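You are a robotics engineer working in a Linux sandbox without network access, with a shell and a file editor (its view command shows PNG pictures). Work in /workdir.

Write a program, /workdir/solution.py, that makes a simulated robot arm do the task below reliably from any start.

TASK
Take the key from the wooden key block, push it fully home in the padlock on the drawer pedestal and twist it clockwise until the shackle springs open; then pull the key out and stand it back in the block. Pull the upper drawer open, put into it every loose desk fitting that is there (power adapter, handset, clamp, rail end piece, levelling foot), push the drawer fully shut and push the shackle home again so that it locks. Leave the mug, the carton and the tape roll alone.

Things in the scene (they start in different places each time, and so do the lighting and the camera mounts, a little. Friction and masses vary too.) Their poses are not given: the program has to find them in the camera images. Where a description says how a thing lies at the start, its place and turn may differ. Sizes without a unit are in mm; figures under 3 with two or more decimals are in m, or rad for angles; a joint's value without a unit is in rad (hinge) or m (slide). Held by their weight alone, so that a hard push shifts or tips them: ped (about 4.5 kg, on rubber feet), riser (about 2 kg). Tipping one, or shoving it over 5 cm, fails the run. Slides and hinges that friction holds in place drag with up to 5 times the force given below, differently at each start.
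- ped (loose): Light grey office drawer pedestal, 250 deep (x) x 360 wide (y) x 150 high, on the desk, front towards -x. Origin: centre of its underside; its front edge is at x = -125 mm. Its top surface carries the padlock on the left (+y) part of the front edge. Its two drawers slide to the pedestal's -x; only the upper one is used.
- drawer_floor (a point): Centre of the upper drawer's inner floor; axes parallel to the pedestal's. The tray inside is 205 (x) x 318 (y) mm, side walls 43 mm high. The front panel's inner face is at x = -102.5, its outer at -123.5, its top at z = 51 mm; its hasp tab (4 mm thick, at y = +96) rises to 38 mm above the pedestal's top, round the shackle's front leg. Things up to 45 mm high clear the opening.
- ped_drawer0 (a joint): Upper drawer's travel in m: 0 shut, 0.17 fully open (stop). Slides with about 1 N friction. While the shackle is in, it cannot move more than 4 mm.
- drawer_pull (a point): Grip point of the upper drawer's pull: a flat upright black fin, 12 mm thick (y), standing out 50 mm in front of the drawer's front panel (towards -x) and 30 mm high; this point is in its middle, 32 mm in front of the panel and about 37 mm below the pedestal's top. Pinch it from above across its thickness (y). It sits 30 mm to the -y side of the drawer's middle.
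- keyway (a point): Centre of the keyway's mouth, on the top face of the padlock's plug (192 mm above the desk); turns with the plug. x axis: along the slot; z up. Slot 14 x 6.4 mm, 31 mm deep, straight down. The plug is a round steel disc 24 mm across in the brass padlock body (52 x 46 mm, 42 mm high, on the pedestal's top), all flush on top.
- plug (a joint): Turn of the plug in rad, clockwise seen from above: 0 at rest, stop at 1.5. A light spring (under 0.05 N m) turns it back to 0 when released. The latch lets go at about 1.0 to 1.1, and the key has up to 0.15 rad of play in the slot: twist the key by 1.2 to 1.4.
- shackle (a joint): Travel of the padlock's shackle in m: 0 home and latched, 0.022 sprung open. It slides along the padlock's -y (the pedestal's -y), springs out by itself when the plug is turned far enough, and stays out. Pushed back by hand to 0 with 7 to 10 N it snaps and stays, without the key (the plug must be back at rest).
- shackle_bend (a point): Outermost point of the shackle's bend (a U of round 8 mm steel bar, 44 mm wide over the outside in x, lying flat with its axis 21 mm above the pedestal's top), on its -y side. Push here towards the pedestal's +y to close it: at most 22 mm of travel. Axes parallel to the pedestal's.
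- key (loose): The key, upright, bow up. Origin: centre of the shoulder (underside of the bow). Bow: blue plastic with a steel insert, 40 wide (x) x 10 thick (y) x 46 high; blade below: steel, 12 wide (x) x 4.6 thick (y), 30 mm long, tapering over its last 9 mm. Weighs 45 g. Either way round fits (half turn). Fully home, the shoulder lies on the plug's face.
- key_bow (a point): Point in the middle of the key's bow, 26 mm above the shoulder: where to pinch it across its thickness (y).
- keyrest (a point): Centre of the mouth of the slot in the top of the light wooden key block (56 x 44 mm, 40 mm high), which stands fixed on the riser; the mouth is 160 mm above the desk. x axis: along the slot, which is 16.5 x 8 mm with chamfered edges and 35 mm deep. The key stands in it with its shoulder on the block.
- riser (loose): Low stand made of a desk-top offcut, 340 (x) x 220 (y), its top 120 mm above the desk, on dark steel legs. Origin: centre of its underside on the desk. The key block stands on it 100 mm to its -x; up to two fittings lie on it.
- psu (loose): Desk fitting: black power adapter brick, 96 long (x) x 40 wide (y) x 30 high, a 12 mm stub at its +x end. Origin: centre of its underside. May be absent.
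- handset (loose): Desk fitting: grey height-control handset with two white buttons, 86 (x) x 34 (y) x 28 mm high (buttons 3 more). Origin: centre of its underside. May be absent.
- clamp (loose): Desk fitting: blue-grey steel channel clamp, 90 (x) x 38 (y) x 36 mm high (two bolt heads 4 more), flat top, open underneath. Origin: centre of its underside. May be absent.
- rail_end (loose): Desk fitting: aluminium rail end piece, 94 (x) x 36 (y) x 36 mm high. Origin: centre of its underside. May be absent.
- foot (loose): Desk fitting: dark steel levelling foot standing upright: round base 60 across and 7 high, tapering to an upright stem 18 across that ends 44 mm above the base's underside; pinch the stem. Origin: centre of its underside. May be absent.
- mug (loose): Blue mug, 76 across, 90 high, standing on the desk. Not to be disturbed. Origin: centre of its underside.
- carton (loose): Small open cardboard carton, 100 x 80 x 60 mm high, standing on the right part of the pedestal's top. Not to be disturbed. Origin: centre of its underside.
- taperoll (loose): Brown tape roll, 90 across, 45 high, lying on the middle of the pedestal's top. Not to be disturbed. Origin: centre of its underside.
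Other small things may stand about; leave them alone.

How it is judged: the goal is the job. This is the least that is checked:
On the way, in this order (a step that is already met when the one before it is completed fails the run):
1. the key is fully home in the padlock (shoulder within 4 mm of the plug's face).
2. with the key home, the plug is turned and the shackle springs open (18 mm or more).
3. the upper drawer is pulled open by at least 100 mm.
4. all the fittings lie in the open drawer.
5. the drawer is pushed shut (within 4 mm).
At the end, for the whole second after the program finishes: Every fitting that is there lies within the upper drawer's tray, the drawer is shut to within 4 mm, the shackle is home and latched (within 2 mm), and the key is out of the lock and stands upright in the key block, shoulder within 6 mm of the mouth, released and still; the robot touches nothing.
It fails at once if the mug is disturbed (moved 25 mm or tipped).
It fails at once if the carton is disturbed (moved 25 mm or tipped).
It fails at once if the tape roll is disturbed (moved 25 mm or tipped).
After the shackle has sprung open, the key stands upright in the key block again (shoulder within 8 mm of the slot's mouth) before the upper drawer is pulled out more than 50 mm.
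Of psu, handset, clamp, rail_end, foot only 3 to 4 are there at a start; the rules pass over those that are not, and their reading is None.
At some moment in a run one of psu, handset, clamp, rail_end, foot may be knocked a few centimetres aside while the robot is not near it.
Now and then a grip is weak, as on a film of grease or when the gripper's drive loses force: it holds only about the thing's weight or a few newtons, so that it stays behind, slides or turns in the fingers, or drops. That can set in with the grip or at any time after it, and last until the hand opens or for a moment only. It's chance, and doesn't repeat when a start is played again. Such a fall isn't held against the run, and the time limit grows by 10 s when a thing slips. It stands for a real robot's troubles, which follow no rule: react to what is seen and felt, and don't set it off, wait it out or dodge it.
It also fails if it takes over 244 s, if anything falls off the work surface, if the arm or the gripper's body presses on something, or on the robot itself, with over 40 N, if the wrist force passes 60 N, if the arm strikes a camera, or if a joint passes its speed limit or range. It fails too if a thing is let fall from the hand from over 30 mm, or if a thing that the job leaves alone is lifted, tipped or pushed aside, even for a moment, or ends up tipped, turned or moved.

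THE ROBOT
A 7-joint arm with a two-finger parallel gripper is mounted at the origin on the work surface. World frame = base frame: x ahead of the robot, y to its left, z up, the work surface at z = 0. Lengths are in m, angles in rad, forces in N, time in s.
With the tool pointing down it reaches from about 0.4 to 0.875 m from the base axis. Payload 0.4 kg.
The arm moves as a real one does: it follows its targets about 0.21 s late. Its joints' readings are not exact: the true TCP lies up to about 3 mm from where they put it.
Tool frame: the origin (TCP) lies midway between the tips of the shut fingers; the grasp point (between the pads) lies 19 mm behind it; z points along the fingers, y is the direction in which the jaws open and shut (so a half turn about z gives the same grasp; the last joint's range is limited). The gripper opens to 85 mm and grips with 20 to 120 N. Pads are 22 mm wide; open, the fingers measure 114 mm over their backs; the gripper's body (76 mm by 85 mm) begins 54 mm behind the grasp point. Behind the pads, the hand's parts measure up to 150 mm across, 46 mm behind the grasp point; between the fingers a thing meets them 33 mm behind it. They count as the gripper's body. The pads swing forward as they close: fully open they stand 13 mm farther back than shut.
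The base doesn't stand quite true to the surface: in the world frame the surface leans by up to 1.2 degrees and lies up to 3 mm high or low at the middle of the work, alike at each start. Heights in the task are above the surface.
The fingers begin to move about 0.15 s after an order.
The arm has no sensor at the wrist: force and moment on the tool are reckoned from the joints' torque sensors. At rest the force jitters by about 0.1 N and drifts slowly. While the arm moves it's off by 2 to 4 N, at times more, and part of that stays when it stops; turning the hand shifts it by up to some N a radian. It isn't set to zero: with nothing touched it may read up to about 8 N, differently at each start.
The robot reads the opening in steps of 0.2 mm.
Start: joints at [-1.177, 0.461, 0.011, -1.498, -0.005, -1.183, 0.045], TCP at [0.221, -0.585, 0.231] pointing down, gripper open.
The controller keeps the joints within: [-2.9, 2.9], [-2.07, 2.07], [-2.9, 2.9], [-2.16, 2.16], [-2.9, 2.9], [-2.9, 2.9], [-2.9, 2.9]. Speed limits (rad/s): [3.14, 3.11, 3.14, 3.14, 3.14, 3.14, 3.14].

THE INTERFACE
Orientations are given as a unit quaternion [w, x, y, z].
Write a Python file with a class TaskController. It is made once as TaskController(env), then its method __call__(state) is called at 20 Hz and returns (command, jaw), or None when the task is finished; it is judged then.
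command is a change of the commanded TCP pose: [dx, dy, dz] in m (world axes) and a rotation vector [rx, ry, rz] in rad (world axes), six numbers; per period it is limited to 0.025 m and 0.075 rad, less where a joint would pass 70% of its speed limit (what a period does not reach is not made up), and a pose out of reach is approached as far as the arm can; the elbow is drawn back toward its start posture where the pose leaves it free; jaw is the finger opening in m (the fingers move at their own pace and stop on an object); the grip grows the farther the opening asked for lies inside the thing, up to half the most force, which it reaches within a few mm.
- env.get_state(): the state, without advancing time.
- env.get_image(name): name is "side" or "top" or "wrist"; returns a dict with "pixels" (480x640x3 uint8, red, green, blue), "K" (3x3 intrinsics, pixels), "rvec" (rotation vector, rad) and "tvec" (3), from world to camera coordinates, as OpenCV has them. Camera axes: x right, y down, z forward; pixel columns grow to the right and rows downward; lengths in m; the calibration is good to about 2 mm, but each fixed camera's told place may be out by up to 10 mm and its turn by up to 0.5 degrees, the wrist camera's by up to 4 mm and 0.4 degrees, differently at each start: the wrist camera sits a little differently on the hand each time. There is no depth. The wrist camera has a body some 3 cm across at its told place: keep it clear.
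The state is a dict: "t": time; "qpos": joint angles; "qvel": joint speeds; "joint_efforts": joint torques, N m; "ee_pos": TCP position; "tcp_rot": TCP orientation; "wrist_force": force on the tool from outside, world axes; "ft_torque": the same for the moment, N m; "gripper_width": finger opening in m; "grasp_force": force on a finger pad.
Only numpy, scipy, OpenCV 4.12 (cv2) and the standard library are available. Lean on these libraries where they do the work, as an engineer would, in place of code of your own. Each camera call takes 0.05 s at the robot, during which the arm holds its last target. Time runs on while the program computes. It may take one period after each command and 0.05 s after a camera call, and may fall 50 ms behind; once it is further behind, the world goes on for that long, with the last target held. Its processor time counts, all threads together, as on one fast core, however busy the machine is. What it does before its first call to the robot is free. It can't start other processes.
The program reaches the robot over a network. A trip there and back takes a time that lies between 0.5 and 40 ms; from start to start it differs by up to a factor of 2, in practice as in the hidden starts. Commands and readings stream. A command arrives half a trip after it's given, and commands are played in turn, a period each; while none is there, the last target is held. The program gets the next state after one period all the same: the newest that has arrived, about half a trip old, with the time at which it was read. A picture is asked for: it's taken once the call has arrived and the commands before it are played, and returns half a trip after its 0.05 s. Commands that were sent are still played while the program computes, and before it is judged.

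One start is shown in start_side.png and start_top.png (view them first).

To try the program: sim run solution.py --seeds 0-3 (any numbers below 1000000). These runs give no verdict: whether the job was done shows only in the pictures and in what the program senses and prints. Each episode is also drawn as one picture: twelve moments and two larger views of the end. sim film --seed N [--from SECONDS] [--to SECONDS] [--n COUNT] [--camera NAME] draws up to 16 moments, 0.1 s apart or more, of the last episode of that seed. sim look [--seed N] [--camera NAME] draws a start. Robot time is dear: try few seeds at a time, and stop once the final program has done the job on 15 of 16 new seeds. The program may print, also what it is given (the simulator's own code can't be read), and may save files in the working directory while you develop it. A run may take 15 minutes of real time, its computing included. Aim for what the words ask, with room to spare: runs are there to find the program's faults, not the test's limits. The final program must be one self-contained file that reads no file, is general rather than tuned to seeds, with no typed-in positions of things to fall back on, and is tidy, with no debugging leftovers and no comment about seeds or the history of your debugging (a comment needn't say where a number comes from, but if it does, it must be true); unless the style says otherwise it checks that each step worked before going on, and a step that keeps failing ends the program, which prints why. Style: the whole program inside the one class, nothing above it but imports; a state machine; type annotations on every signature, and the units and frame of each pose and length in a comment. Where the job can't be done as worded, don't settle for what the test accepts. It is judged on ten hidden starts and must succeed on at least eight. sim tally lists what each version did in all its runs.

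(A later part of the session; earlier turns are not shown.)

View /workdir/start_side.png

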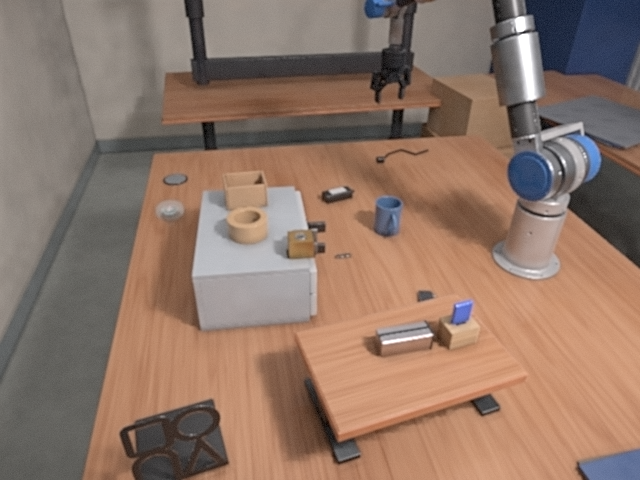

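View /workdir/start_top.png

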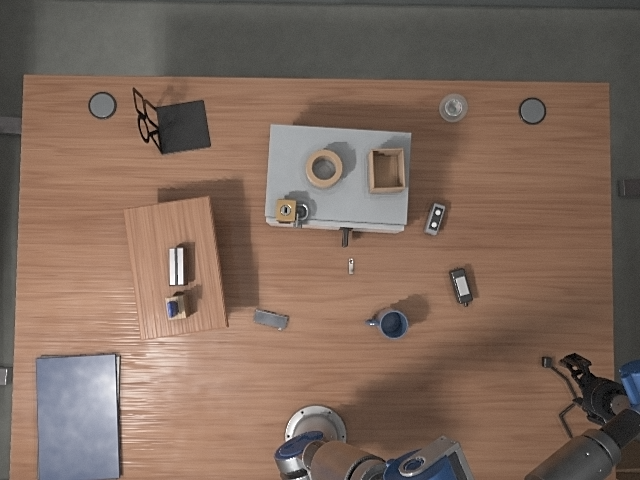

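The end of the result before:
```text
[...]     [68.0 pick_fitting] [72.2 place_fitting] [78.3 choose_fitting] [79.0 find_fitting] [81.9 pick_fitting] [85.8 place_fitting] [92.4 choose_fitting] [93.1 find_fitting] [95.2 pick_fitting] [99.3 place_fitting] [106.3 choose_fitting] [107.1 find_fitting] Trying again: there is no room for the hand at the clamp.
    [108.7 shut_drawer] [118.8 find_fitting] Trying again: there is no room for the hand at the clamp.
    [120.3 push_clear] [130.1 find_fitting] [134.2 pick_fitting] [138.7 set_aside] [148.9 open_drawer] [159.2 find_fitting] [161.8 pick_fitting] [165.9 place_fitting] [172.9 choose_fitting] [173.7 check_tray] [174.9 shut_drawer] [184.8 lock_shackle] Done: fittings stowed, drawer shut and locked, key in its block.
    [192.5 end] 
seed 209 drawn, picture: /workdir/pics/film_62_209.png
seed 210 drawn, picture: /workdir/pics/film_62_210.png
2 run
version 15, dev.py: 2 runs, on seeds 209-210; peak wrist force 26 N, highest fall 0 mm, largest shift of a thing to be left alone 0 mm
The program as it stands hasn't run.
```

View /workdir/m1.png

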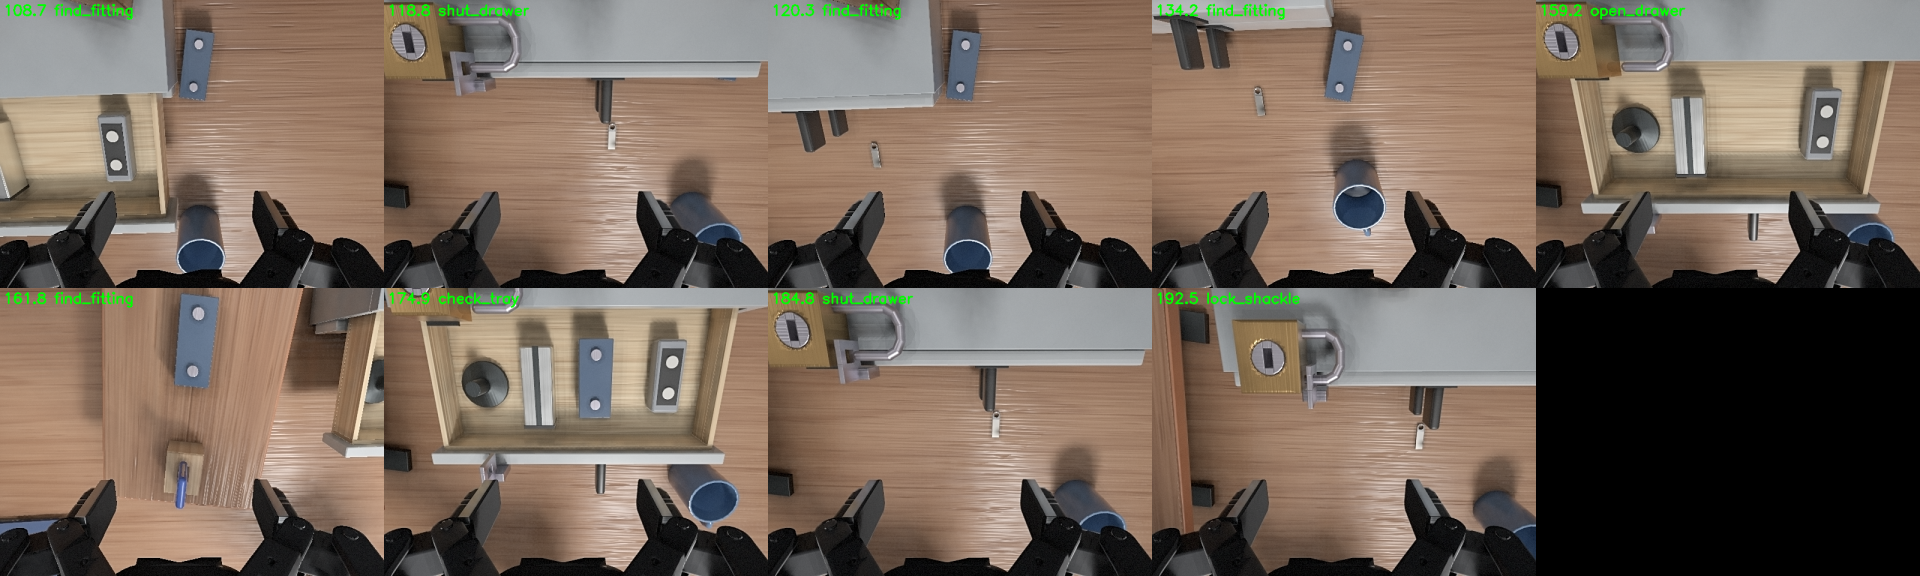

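```bash
cd /workdir && awk 'length>120{print FNR": "$0}' solution.py; wc -l solution.py; python3 -m pyflakes solution.py 2>/dev/null; sed -n 1,460p solution.py
```

```bash
cd /workdir && sed -n 461,900p solution.py
```

```bash
cd /workdir && sed -n 901,1400p solution.py
```

```text
1176:             return np.r_[np.ravel(gaps) / 0.3, (guess[2] - self.KEYWAY_Z) / 0.002, guess[3:6] / 0.0025, guess[6:] / 0.004]
1397 solution.py
from __future__ import annotations

from collections import Counter
from collections.abc import Callable, Generator, Sequence
from itertools import product
from operator import itemgetter
from typing import Any, NamedTuple

import cv2
import numpy as np
from numpy.typing import ArrayLike
from scipy.ndimage import gaussian_filter1d
from scipy.optimize import least_squares
from scipy.signal import find_peaks
from scipy.spatial.transform import Rotation


class TaskController:
    """Unlocks the pedestal, stows the desk fittings in its upper drawer and locks it again.

    A state machine: each state is a generator that yields one command per period, checks its own
    outcome and returns the name of the next state.

    Units are m, rad, N and s unless a comment says otherwise. Frames:
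      world  the robot's base frame, used only at the interface
      desk   the world frame levelled, so that the work surface is z = 0
      ped    the pedestal's axes, with the origin on the desk straight below the keyway
      tool   origin at the TCP, z along the fingers, y across the jaws
      key    origin at its shoulder, x along the bow, z up
    Numbers written out in the states are lengths and heights (m) in the desk frame, or in the ped
    frame inside on_ped.
    A "pose" is [x, y, z, yaw] of an upright thing or of the downward hand (m and rad, desk frame).
    """

    Command = tuple[np.ndarray, float]  # TCP step (m and rad, world frame), jaw opening (m)
    Motion = Generator[Command, None, None]
    Check = Generator[Command, None, bool]
    State = Generator[Command, None, str]

    class Abort(Exception):
        """The job cannot go on; the message says why."""

    class View(NamedTuple):
        pixels: np.ndarray  # red, green, blue as floats; NaN where the gripper is in the way
        matrix: np.ndarray  # intrinsics (px)
        axes: np.ndarray  # the camera's axes as columns (desk frame)
        place: np.ndarray  # the camera's centre (m, desk frame)

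    class Fitting(NamedTuple):
        length: float  # m, along its own x
        width: float  # m, along its own y
        face: float  # m above its underside: the face whose outline shows from above
        pinch: float  # m, thickness between the pads
        tips: float  # m above its underside: the TCP when gripping

    class Hand(NamedTuple):
        tcp: np.ndarray  # m, desk frame
        rot: Rotation  # tool frame to desk frame
        opening: float  # m
        cost: float = 0.0  # m of room that a plainer hand pose may have less and still be preferred

    PERIOD = 0.05  # s
    SPEED = 0.36  # m/s, peak in free moves
    TURN_SPEED = 1.1  # rad/s, peak in free moves
    REACH = (0.40, 0.86)  # m from the base axis, hand pointing down
    SHOULDER = np.array([0.0, 0.0, 0.279])  # m, desk frame
    STRETCH = (0.44, 0.90)  # m, least and greatest distance from the shoulder to the wrist
    HAND_LENGTH = 0.299  # m, from the wrist to the TCP
    OPEN = 0.085  # m, jaw opening
    TRAVEL_Z = 0.27  # m, desk frame: the TCP clears everything, also with the key in hand

    # The base's fixed lean on the desk, measured with the wrist camera: desk frame to world frame.
    DESK_TURN = Rotation.from_rotvec([-0.0012, -0.0163, 0.0])  # rad
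    DESK_ORIGIN = np.array([0.0, 0.0, -0.0067])  # m

    # The pedestal (m, ped frame), with the drawer shut and the shackle home.
    KEYWAY_Z = 0.192
    PED_BODY = ((-0.012, 0.238), (-0.305, 0.055), (0.0, 0.150))
    PANEL = ((-0.0285, -0.012), (-0.299, 0.049), (0.078, 0.136))
    PADLOCK = ((-0.026, 0.026), (-0.080, 0.023), (0.150, 0.192))  # with the shackle sprung
    HASP = ((-0.045, -0.008), (-0.035, -0.025), (0.136, 0.188))
    TRAY = ((-0.007, 0.198), (-0.284, 0.034), (0.085, 0.128))  # inside
    FIN = ((-0.079, -0.028), (-0.161, -0.149), (0.03, 0.128))  # the two drawers' pulls
    PULL = np.array([-0.059, -0.155, 0.101])  # the TCP when gripping the pull
    SHACKLE_BEND = np.array([0.0, -0.058, 0.171])
    SHACKLE_TRAVEL = 0.022
    DRAWER_TRAVEL = (0.135, 0.160)  # least to put fittings in, and wanted
    AJAR = 0.05  # travel beyond which the drawer counts as open
    PULL_PITCH = 0.12  # rad: leaning the hand outwards keeps the elbow off its limit at the open drawer

    BLOCK_Z = 0.160  # m, desk frame: top of the key block
    RISER_Z = 0.120  # m, desk frame: top of the riser
    RISER = ((-0.07, 0.27), (-0.11, 0.11), (-0.06, -0.04))  # m, key block's frame: the riser's board
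    BLADE = 0.030  # m, from the key's shoulder to its tip
    KEY_GRIP = 0.009  # m, from the key's shoulder up to the TCP
    KEY_MARKS = np.array([[0.0195, 0.0, 0.038], [-0.017, 0.0, 0.0435]])  # m, key frame: ends of its blue top
    GRASP = np.array([0.0, 0.0, -0.019])  # m, tool frame: between the pads

    FITTINGS = {
        "psu": Fitting(0.096, 0.040, 0.030, 0.040, 0.008),
        "handset": Fitting(0.086, 0.034, 0.028, 0.034, 0.008),
        "clamp": Fitting(0.090, 0.038, 0.036, 0.038, 0.009),
        "rail_end": Fitting(0.094, 0.036, 0.036, 0.036, 0.009),
        "foot": Fitting(0.060, 0.060, 0.006, 0.018, 0.021),
    }

    # ------------------------------------------------------------------ state machine

    def __init__(self, env: Any) -> None:
        self.env = env
        self.tries: Counter[str] = Counter()
        self.machine = self.run()

        self.pos = np.zeros(3)  # m, desk frame: the TCP as read
        self.rot = Rotation.identity()  # tool frame to desk frame, as read
        self.force = np.zeros(3)  # N, desk frame, not zeroed
        self.tare = np.zeros(3)  # N, desk frame: the force read with nothing touched
        self.width = self.OPEN  # m, jaw opening as read
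        self.goal = np.zeros(3)  # m, desk frame: where the TCP is meant to be
        self.goal_rot = Rotation.identity()  # tool frame to desk frame, as meant
        self.jaw = self.OPEN  # m, jaw opening asked for

        self.mount = np.zeros(6)  # wrist camera's shift (m) and turn (rad), its own frame
        self.top_shift = np.zeros(3)  # m, desk frame: correction to the top camera's place
        self.first_top: TaskController.View | None = None
        self.ped = np.zeros(4)  # pose of the ped frame
        self.block = np.zeros(4)  # pose of the mouth of the key block's slot
        self.keyway = np.zeros(4)  # pose of the keyway's mouth
        self.slot = self.block  # pose of the slot that the key was last put to: block or keyway
        self.marks: np.ndarray | None = None  # rad, tool frame: see key_marks, as first gripped
        self.sprung = False
        self.drawer = 0.0  # m, the drawer's travel
        self.loose: dict[str, np.ndarray] = {}  # pose of the underside of each fitting left to stow
        self.stowed: dict[str, np.ndarray] = {}  # pose of the underside of each fitting in the tray
        self.doubtful: set[str] = set()  # loose fittings that have not been seen clearly yet
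        self.hemmed_in: set[str] = set()  # loose fittings left until the others are out of the way
        self.mug = np.zeros((0, 3))  # m, desk frame: points on the mug
        self.clutter: list[np.ndarray] = []  # m, desk frame: points on each other thing to be left alone
        self.name = ""  # the fitting being dealt with
        self.pinch = 0.0  # m, jaw opening at the last grip
        self.last_held = np.zeros(3)  # m, desk frame: the TCP when the jaws last stood at that opening
        self.put_pitch = 0.0  # rad, the hand's pitch at which the fitting held can be put down
        self.in_hand = np.zeros(3)  # m, frame of the upright tool: underside of the fitting held

    def __call__(self, state: dict[str, Any]) -> Command | None:
        to_desk = self.DESK_TURN.inv()
        self.pos = to_desk.apply(state["ee_pos"] - self.DESK_ORIGIN)
        self.rot = to_desk * Rotation.from_quat(state["tcp_rot"], scalar_first=True)
        self.force = to_desk.apply(state["wrist_force"])
        self.width = float(state["gripper_width"])
        if self.jaw < self.pinch and self.holds():
            self.last_held = self.pos
        return next(self.machine, None)

    def run(self) -> Motion:
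        self.goal, self.goal_rot = self.pos, self.rot
        state = "survey"
        try:
            while state != "done":
                state = yield from getattr(self, state)()
            print("Done: fittings stowed, drawer shut and locked, key in its block.")
        except self.Abort as why:
            print(f"Stopped in state '{state}': {why}.")

    def retry(self, trouble: str, limit: int = 3) -> None:
        """Notes a failed step and ends the program if it keeps failing."""
        self.tries[trouble] += 1
        if self.tries[trouble] > limit:
            raise self.Abort(f"{trouble} ({self.tries[trouble]} times)")
        print(f"Trying again: {trouble}.")

    # ------------------------------------------------------------------ states

    def survey(self) -> State:
        """Finds the pedestal and the key roughly, from the top camera."""
        self.first_top = self.look("top")
        ped, key = self.find_pedestal(self.first_top), self.find_bow(self.first_top, self.BLOCK_Z + 0.035)
        if ped is None or key is None:
            self.retry("the top camera does not show the pedestal and the key")
            yield from self.wait(0.3)
            return "survey"
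        self.ped, self.block = ped, np.array([key[0], key[1], self.BLOCK_Z, 0.0])
        return "measure_lock"

    def measure_lock(self) -> State:
        """Sees the keyway in five views, which fixes both it and the wrist camera's mount."""
        self.mount = np.zeros(6)
        yield from self.move(self.on_ped([-0.05, -0.03, 0.33]), self.down(self.ped[3]), arc=0.03)
        yield from self.settle()
        views = [self.look("wrist")]
        rough = self.find_plug(views[0], self.on_ped([0, 0, self.KEYWAY_Z]), 0.05)
        for yaw, pitch in ((-1.1, 0.0), (0.0, 0.0), (1.1, 0.0), (0.0, -0.3)):  # rad, ped frame
            yield from self.move(rough + [0, 0, 0.036], self.down(self.ped[3] + yaw, pitch))
            yield from self.settle()
            views.append(self.look("wrist"))
        fit = self.fit_keyway(views, rough)
        if fit is None:
            self.retry("the views of the keyway do not agree", 2)
            return "measure_lock"
        keyway, self.mount = fit
        ped = np.r_[keyway - [0, 0, self.KEYWAY_Z], self.ped[3]]
        edges, _ = self.fit_outline([self.remount(v, self.mount) for v in views], self.pedestal_shape(),
                                    ped, [0.002, 0.002, 1e-4, 0.05], self.coolness, (12, 6, 3))
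        self.top_shift[:2] += (ped - self.ped)[:2]
        self.ped, self.keyway = np.r_[ped[:3], edges[3]], np.r_[keyway, edges[3]]
        return "measure_block"

    def measure_block(self) -> State:
        yield from self.hover(self.block, 0.25, 0.0)
        view = self.look("wrist")
        bow = self.find_bow(view, self.BLOCK_Z + 0.042)
        if bow is not None:
            start = np.array([bow[0], bow[1], self.BLOCK_Z + self.ped[2], bow[3]])
            top = self.corners((-0.028, 0.028), (-0.022, 0.022), (0.0,))
            block, share = self.fit_outline([view], top, start, [0.01, 0.01, 2e-4, 0.3], self.paleness, (12, 6, 3))
            if share > 0.5 and np.linalg.norm((block - start)[:2]) < 0.007:
                self.block = self.slot = block
                return "list_fittings"
        self.retry("the key block is not clear in the wrist camera")
        return "measure_block"

    def list_fittings(self) -> State:
        """Sorts all that the first top view shows into fittings, the mug and clutter."""
        top = self.first_top._replace(place=self.first_top.place + self.top_shift)
        self.mug = self.find_mug(top)
        found = self.find_fittings(top)
        self.loose = {name: pose for name, (_, pose) in found.items()}
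        self.doubtful = {name for name, (score, _) in found.items() if score < (0.68 if name == "foot" else 0.55)}
        self.clutter = [np.vstack([blob[::4], blob[::4] + [0, 0, 0.015]]) for blob in self.strays(top, self.ped[2])]
        yield from self.wait(self.PERIOD)
        return "take_key"

    def take_key(self) -> State:
        """Grips the key where it stands, in the block or in the padlock."""
        key = yield from self.inspect_slot(self.slot)
        if key is None:
            return "find_key"
        self.jaw = 0.035
        grip = key[:3] + [0, 0, self.KEY_GRIP]
        yield from self.move(np.r_[grip[:2], self.goal[2]])
        yield from self.zero()
        if not (yield from self.push(grip, 0.07, 10.0)):
            yield from self.align()
            if (yield from self.close(0.010)):
                self.marks = self.key_marks(self.look("wrist"))
                return "twist_key" if self.slot is self.keyway and not self.sprung else "draw_key"
        self.retry("the fingers missed the key")
        yield from self.release(0.035)
        return "take_key"

    def draw_key(self) -> State:
        """Pulls the key straight up. If it has moved in the fingers, the block sets it right again."""
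        stuck = yield from self.push(self.goal + [0, 0, self.BLADE], 0.04, 25.0)
        if stuck:
            self.retry("the key sticks in its slot")
            yield from self.release(0.035)
            return "take_key"
        yield from self.rise()
        yield from self.settle()
        if not self.holds():
            return "find_key"
        if self.sprung:
            return "return_key"
        if self.key_slip().any():
            self.retry("the key moved in the fingers")
            return "return_key"
        return "insert_key"

    def insert_key(self) -> State:
        trouble = "the key does not go home in the padlock"
        if (yield from self.feed_key(self.keyway, self.tries[trouble])):
            if not self.key_slip().any():
                return "twist_key"
            yield from self.release(0.035)
            return "take_key"
        if not self.holds():
            return "find_key"
        self.retry(trouble, 6)
        return "draw_key"

    def twist_key(self) -> State:
        trouble = "the shackle did not spring open"
        twist = min(1.4 + 0.08 * self.tries[trouble], 1.52)  # rad, clockwise
        yield from self.move(self.goal, self.down(self.keyway[3] - twist), pace=0.8)
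        yield from self.settle()
        twisted = self.look("wrist")
        yield from self.move(self.goal, self.down(self.keyway[3]), pace=0.9)
        yield from self.settle()
        self.sprung = max(self.shackle_travel(twisted), self.shackle_travel(self.look("wrist"))) > 0.015
        if not self.sprung:
            self.retry(trouble)
        elif self.holds() and not self.key_slip().any():
            return "draw_key"
        yield from self.release(0.035)
        return "take_key"

    def return_key(self) -> State:
        trouble = "the key does not go into its block"
        if (yield from self.feed_key(self.block, self.tries[trouble])):
            yield from self.release(0.035)
            return "check_key"
        if not self.holds():
            return "find_key"
        self.retry(trouble, 6)
        return "draw_key"

    def check_key(self) -> State:
        if (yield from self.inspect_slot(self.block)) is None:
            return "find_key"
        return "open_drawer" if self.sprung else "take_key"

    def find_key(self) -> State:
        """Looks for a key that has left the fingers."""
        self.retry("the key slipped away", 4)
        for slot in (self.slot, self.block if self.slot is self.keyway else self.keyway):
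            if (yield from self.inspect_slot(slot)) is not None:
                self.slot = slot
                return "check_key" if slot is self.block else "take_key"
        return "rescue_key"

    def rescue_key(self) -> State:
        """Takes a key that lies flat by its edges, hand leaning, and leans the other way to stand it in its block."""
        spot = yield from self.find_stray(self.last_held)
        if spot is None:
            raise self.Abort("the key has fallen where it cannot be seen")
        yield from self.hover(spot, 0.24, 0.0)
        pose = self.fit_lying(self.look("wrist"), self.lying_key(), spot)
        if pose is None or not (yield from self.grip_leaning(pose, 0.040)):
            return "find_key"
        if self.put_pitch == 0:
            yield from self.lay_on_riser(True)
            self.retry("the fallen key had to be moved into the open", 2)
            return "rescue_key"
        to_tool = self.rot.inv()
        shoulder = to_tool.apply(self.from_frame(pose, [0.022, 0, 0.005]) - self.pos) * [1, 0, 1]
        axes = to_tool * Rotation.from_euler("ZYZ", [pose[3], -np.pi / 2, np.pi / 2])
        rots = [Rotation.from_rotvec([0, 0, self.block[3] + turn]) * axes.inv() for turn in (0, np.pi)]
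        _, hand = self.roomiest([self.Hand(self.block[:3] - rot.apply(shoulder), rot, 0.06) for rot in rots])
        yield from self.swing(hand)
        self.slot = self.block
        for attempt in range(5):
            if not self.holds():
                break
            yield from self.lower_key(self.block, shoulder, hand.rot, attempt)
            if self.pos[2] < hand.tcp[2] + 0.01:
                yield from self.release(hand.opening)
                break
            yield from self.rise(hand.tcp[2] + self.BLADE + 0.006)
        else:
            raise self.Abort("the fallen key does not go back into its block")
        return "check_key"

    def open_drawer(self) -> State:
        travel = self.plan_travel()
        if (yield from self.grip_pull()):
            yield from self.push(self.on_ped(self.PULL - [travel, 0, 0]), 0.08, 20.0)
            yield from self.settle()
        yield from self.release(0.04)
        yield from self.measure_drawer()
        if self.drawer < travel - 0.008:
            self.retry("the drawer did not come open")
            return "open_drawer"
        return "choose_fitting"

    def choose_fitting(self) -> State:
        yield from self.rise(0.23)
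        if not self.loose:
            return "check_tray"
        *_, self.name = min((name in self.hemmed_in, np.linalg.norm(pose[:2] - self.goal[:2]), name)
                            for name, pose in self.loose.items())
        return "find_fitting"

    def find_fitting(self) -> State:
        """Takes a close look at the fitting, which may have been knocked or have fallen since it was last seen."""
        name, spot = self.name, self.loose[self.name][:3]
        yield from self.hover(spot, 0.24 + spot[2] / 3, 0.0)
        view = self.look("wrist")
        for other, was in self.loose.items():
            if other != name and np.linalg.norm(was[:3] - spot) < 0.16:
                score, now = self.match_fitting(view, other, was[:3], (0.13, 0.13), 0.002)
                if score > (0.9 if other == "foot" else 0.65):
                    self.loose[other] = now
        pose, upright = self.locate_fitting(view, name, spot)
        if pose is None and name in self.doubtful:
            del self.loose[name]
            return "choose_fitting"
        if pose is None:
            return "search_fitting"
        self.doubtful.discard(name)
        self.loose[name] = pose
        if np.linalg.norm(pose[:2] - spot[:2]) > (0.1 if upright else 0.03):
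            self.retry(f"the {name} is seen too much from the side", 5)
            return "find_fitting"
        if name == "foot" and not upright:
            return "pick_toppled_foot"
        in_tray = self.drawer > self.AJAR and self.over(self.drawer_pose(), self.TRAY, pose[:3])
        if in_tray and self.room_beside(pose, self.obstacles(pose[:3], 0.12)) > -0.004:
            self.stowed[name] = self.loose.pop(name)
            return "choose_fitting"
        return "pick_fitting"

    def search_fitting(self) -> State:
        """Seeks a lost fitting with the top camera, if need be under the drawer."""
        self.retry(f"the {self.name} is not where it was expected")
        spot = yield from self.find_stray(self.loose[self.name])
        if spot is not None:
            self.loose[self.name] = np.r_[spot, 0.0]
            return "find_fitting"
        if self.drawer < self.AJAR:
            raise self.Abort(f"the {self.name} has fallen where it cannot be seen")
        return "shut_drawer"

    def pick_fitting(self) -> State:
        fitting, pose = self.FITTINGS[self.name], self.loose[self.name]
        room, hand = self.plan_grip(fitting, pose)
        if room < 0.001:
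            self.retry(f"there is no room for the hand at the {self.name}", 5)
            if self.drawer < self.AJAR:
                return "push_clear"
            if self.name in self.hemmed_in:
                return "shut_drawer"
            self.hemmed_in.add(self.name)
            return "choose_fitting"
        above = yield from self.approach(hand, 0.045)
        if (yield from self.push(hand.tcp, 0.04, 7.0)):
            yield from self.rise(self.goal[2] + 0.004)
        # A leaning hand tips the fitting up on one edge as it grips, so it rises meanwhile.
        lift = 0.001 + 0.035 * abs(hand.rot.apply([0, 1, 0])[2])
        if (yield from self.close(fitting.pinch, lift)):
            self.in_hand = np.array([hand.rot.inv().apply(pose[:3] - hand.tcp)[0], 0, hand.tcp[2] - pose[2]])
            self.put_pitch = 0.0
            return "place_fitting" if self.drawer > self.AJAR else "set_aside"
        self.retry(f"the fingers missed the {self.name}")
        yield from self.release(hand.opening)
        yield from self.move(above)
        return "find_fitting"

    def push_clear(self) -> State:
        """With the shut fingers at one end, pushes a fitting that lies against something out into the open."""
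        pose = self.loose[self.name]
        hand, along, distance = self.plan_push(self.FITTINGS[self.name], pose)
        yield from self.approach(hand, 0.045)
        if not (yield from self.push(hand.tcp, 0.04, 7.0)):
            yield from self.push(hand.tcp + along * (distance + 0.04), 0.04, 10.0)
            yield from self.settle()
            pose[:3] += along * max(0.0, (self.pos - hand.tcp) @ along - 0.02)
            yield from self.move(self.goal - along * 0.015)
        return "find_fitting"

    def pick_toppled_foot(self) -> State:
        """On its side the foot is too high for the drawer, so it is stood up again first."""
        self.retry("the foot lies on its side", 4)
        pose = self.loose["foot"]
        if (yield from self.grip_leaning(pose, 0.018)):
            return "set_aside"
        beside_drawer = pose[2] < 0.05 and self.over(self.drawer_pose(), self.TRAY, pose[:3], 0.1)
        return "shut_drawer" if beside_drawer and self.drawer > self.AJAR else "find_fitting"

    def set_aside(self) -> State:
        """Puts the fitting held on the riser, to be taken afresh."""
```

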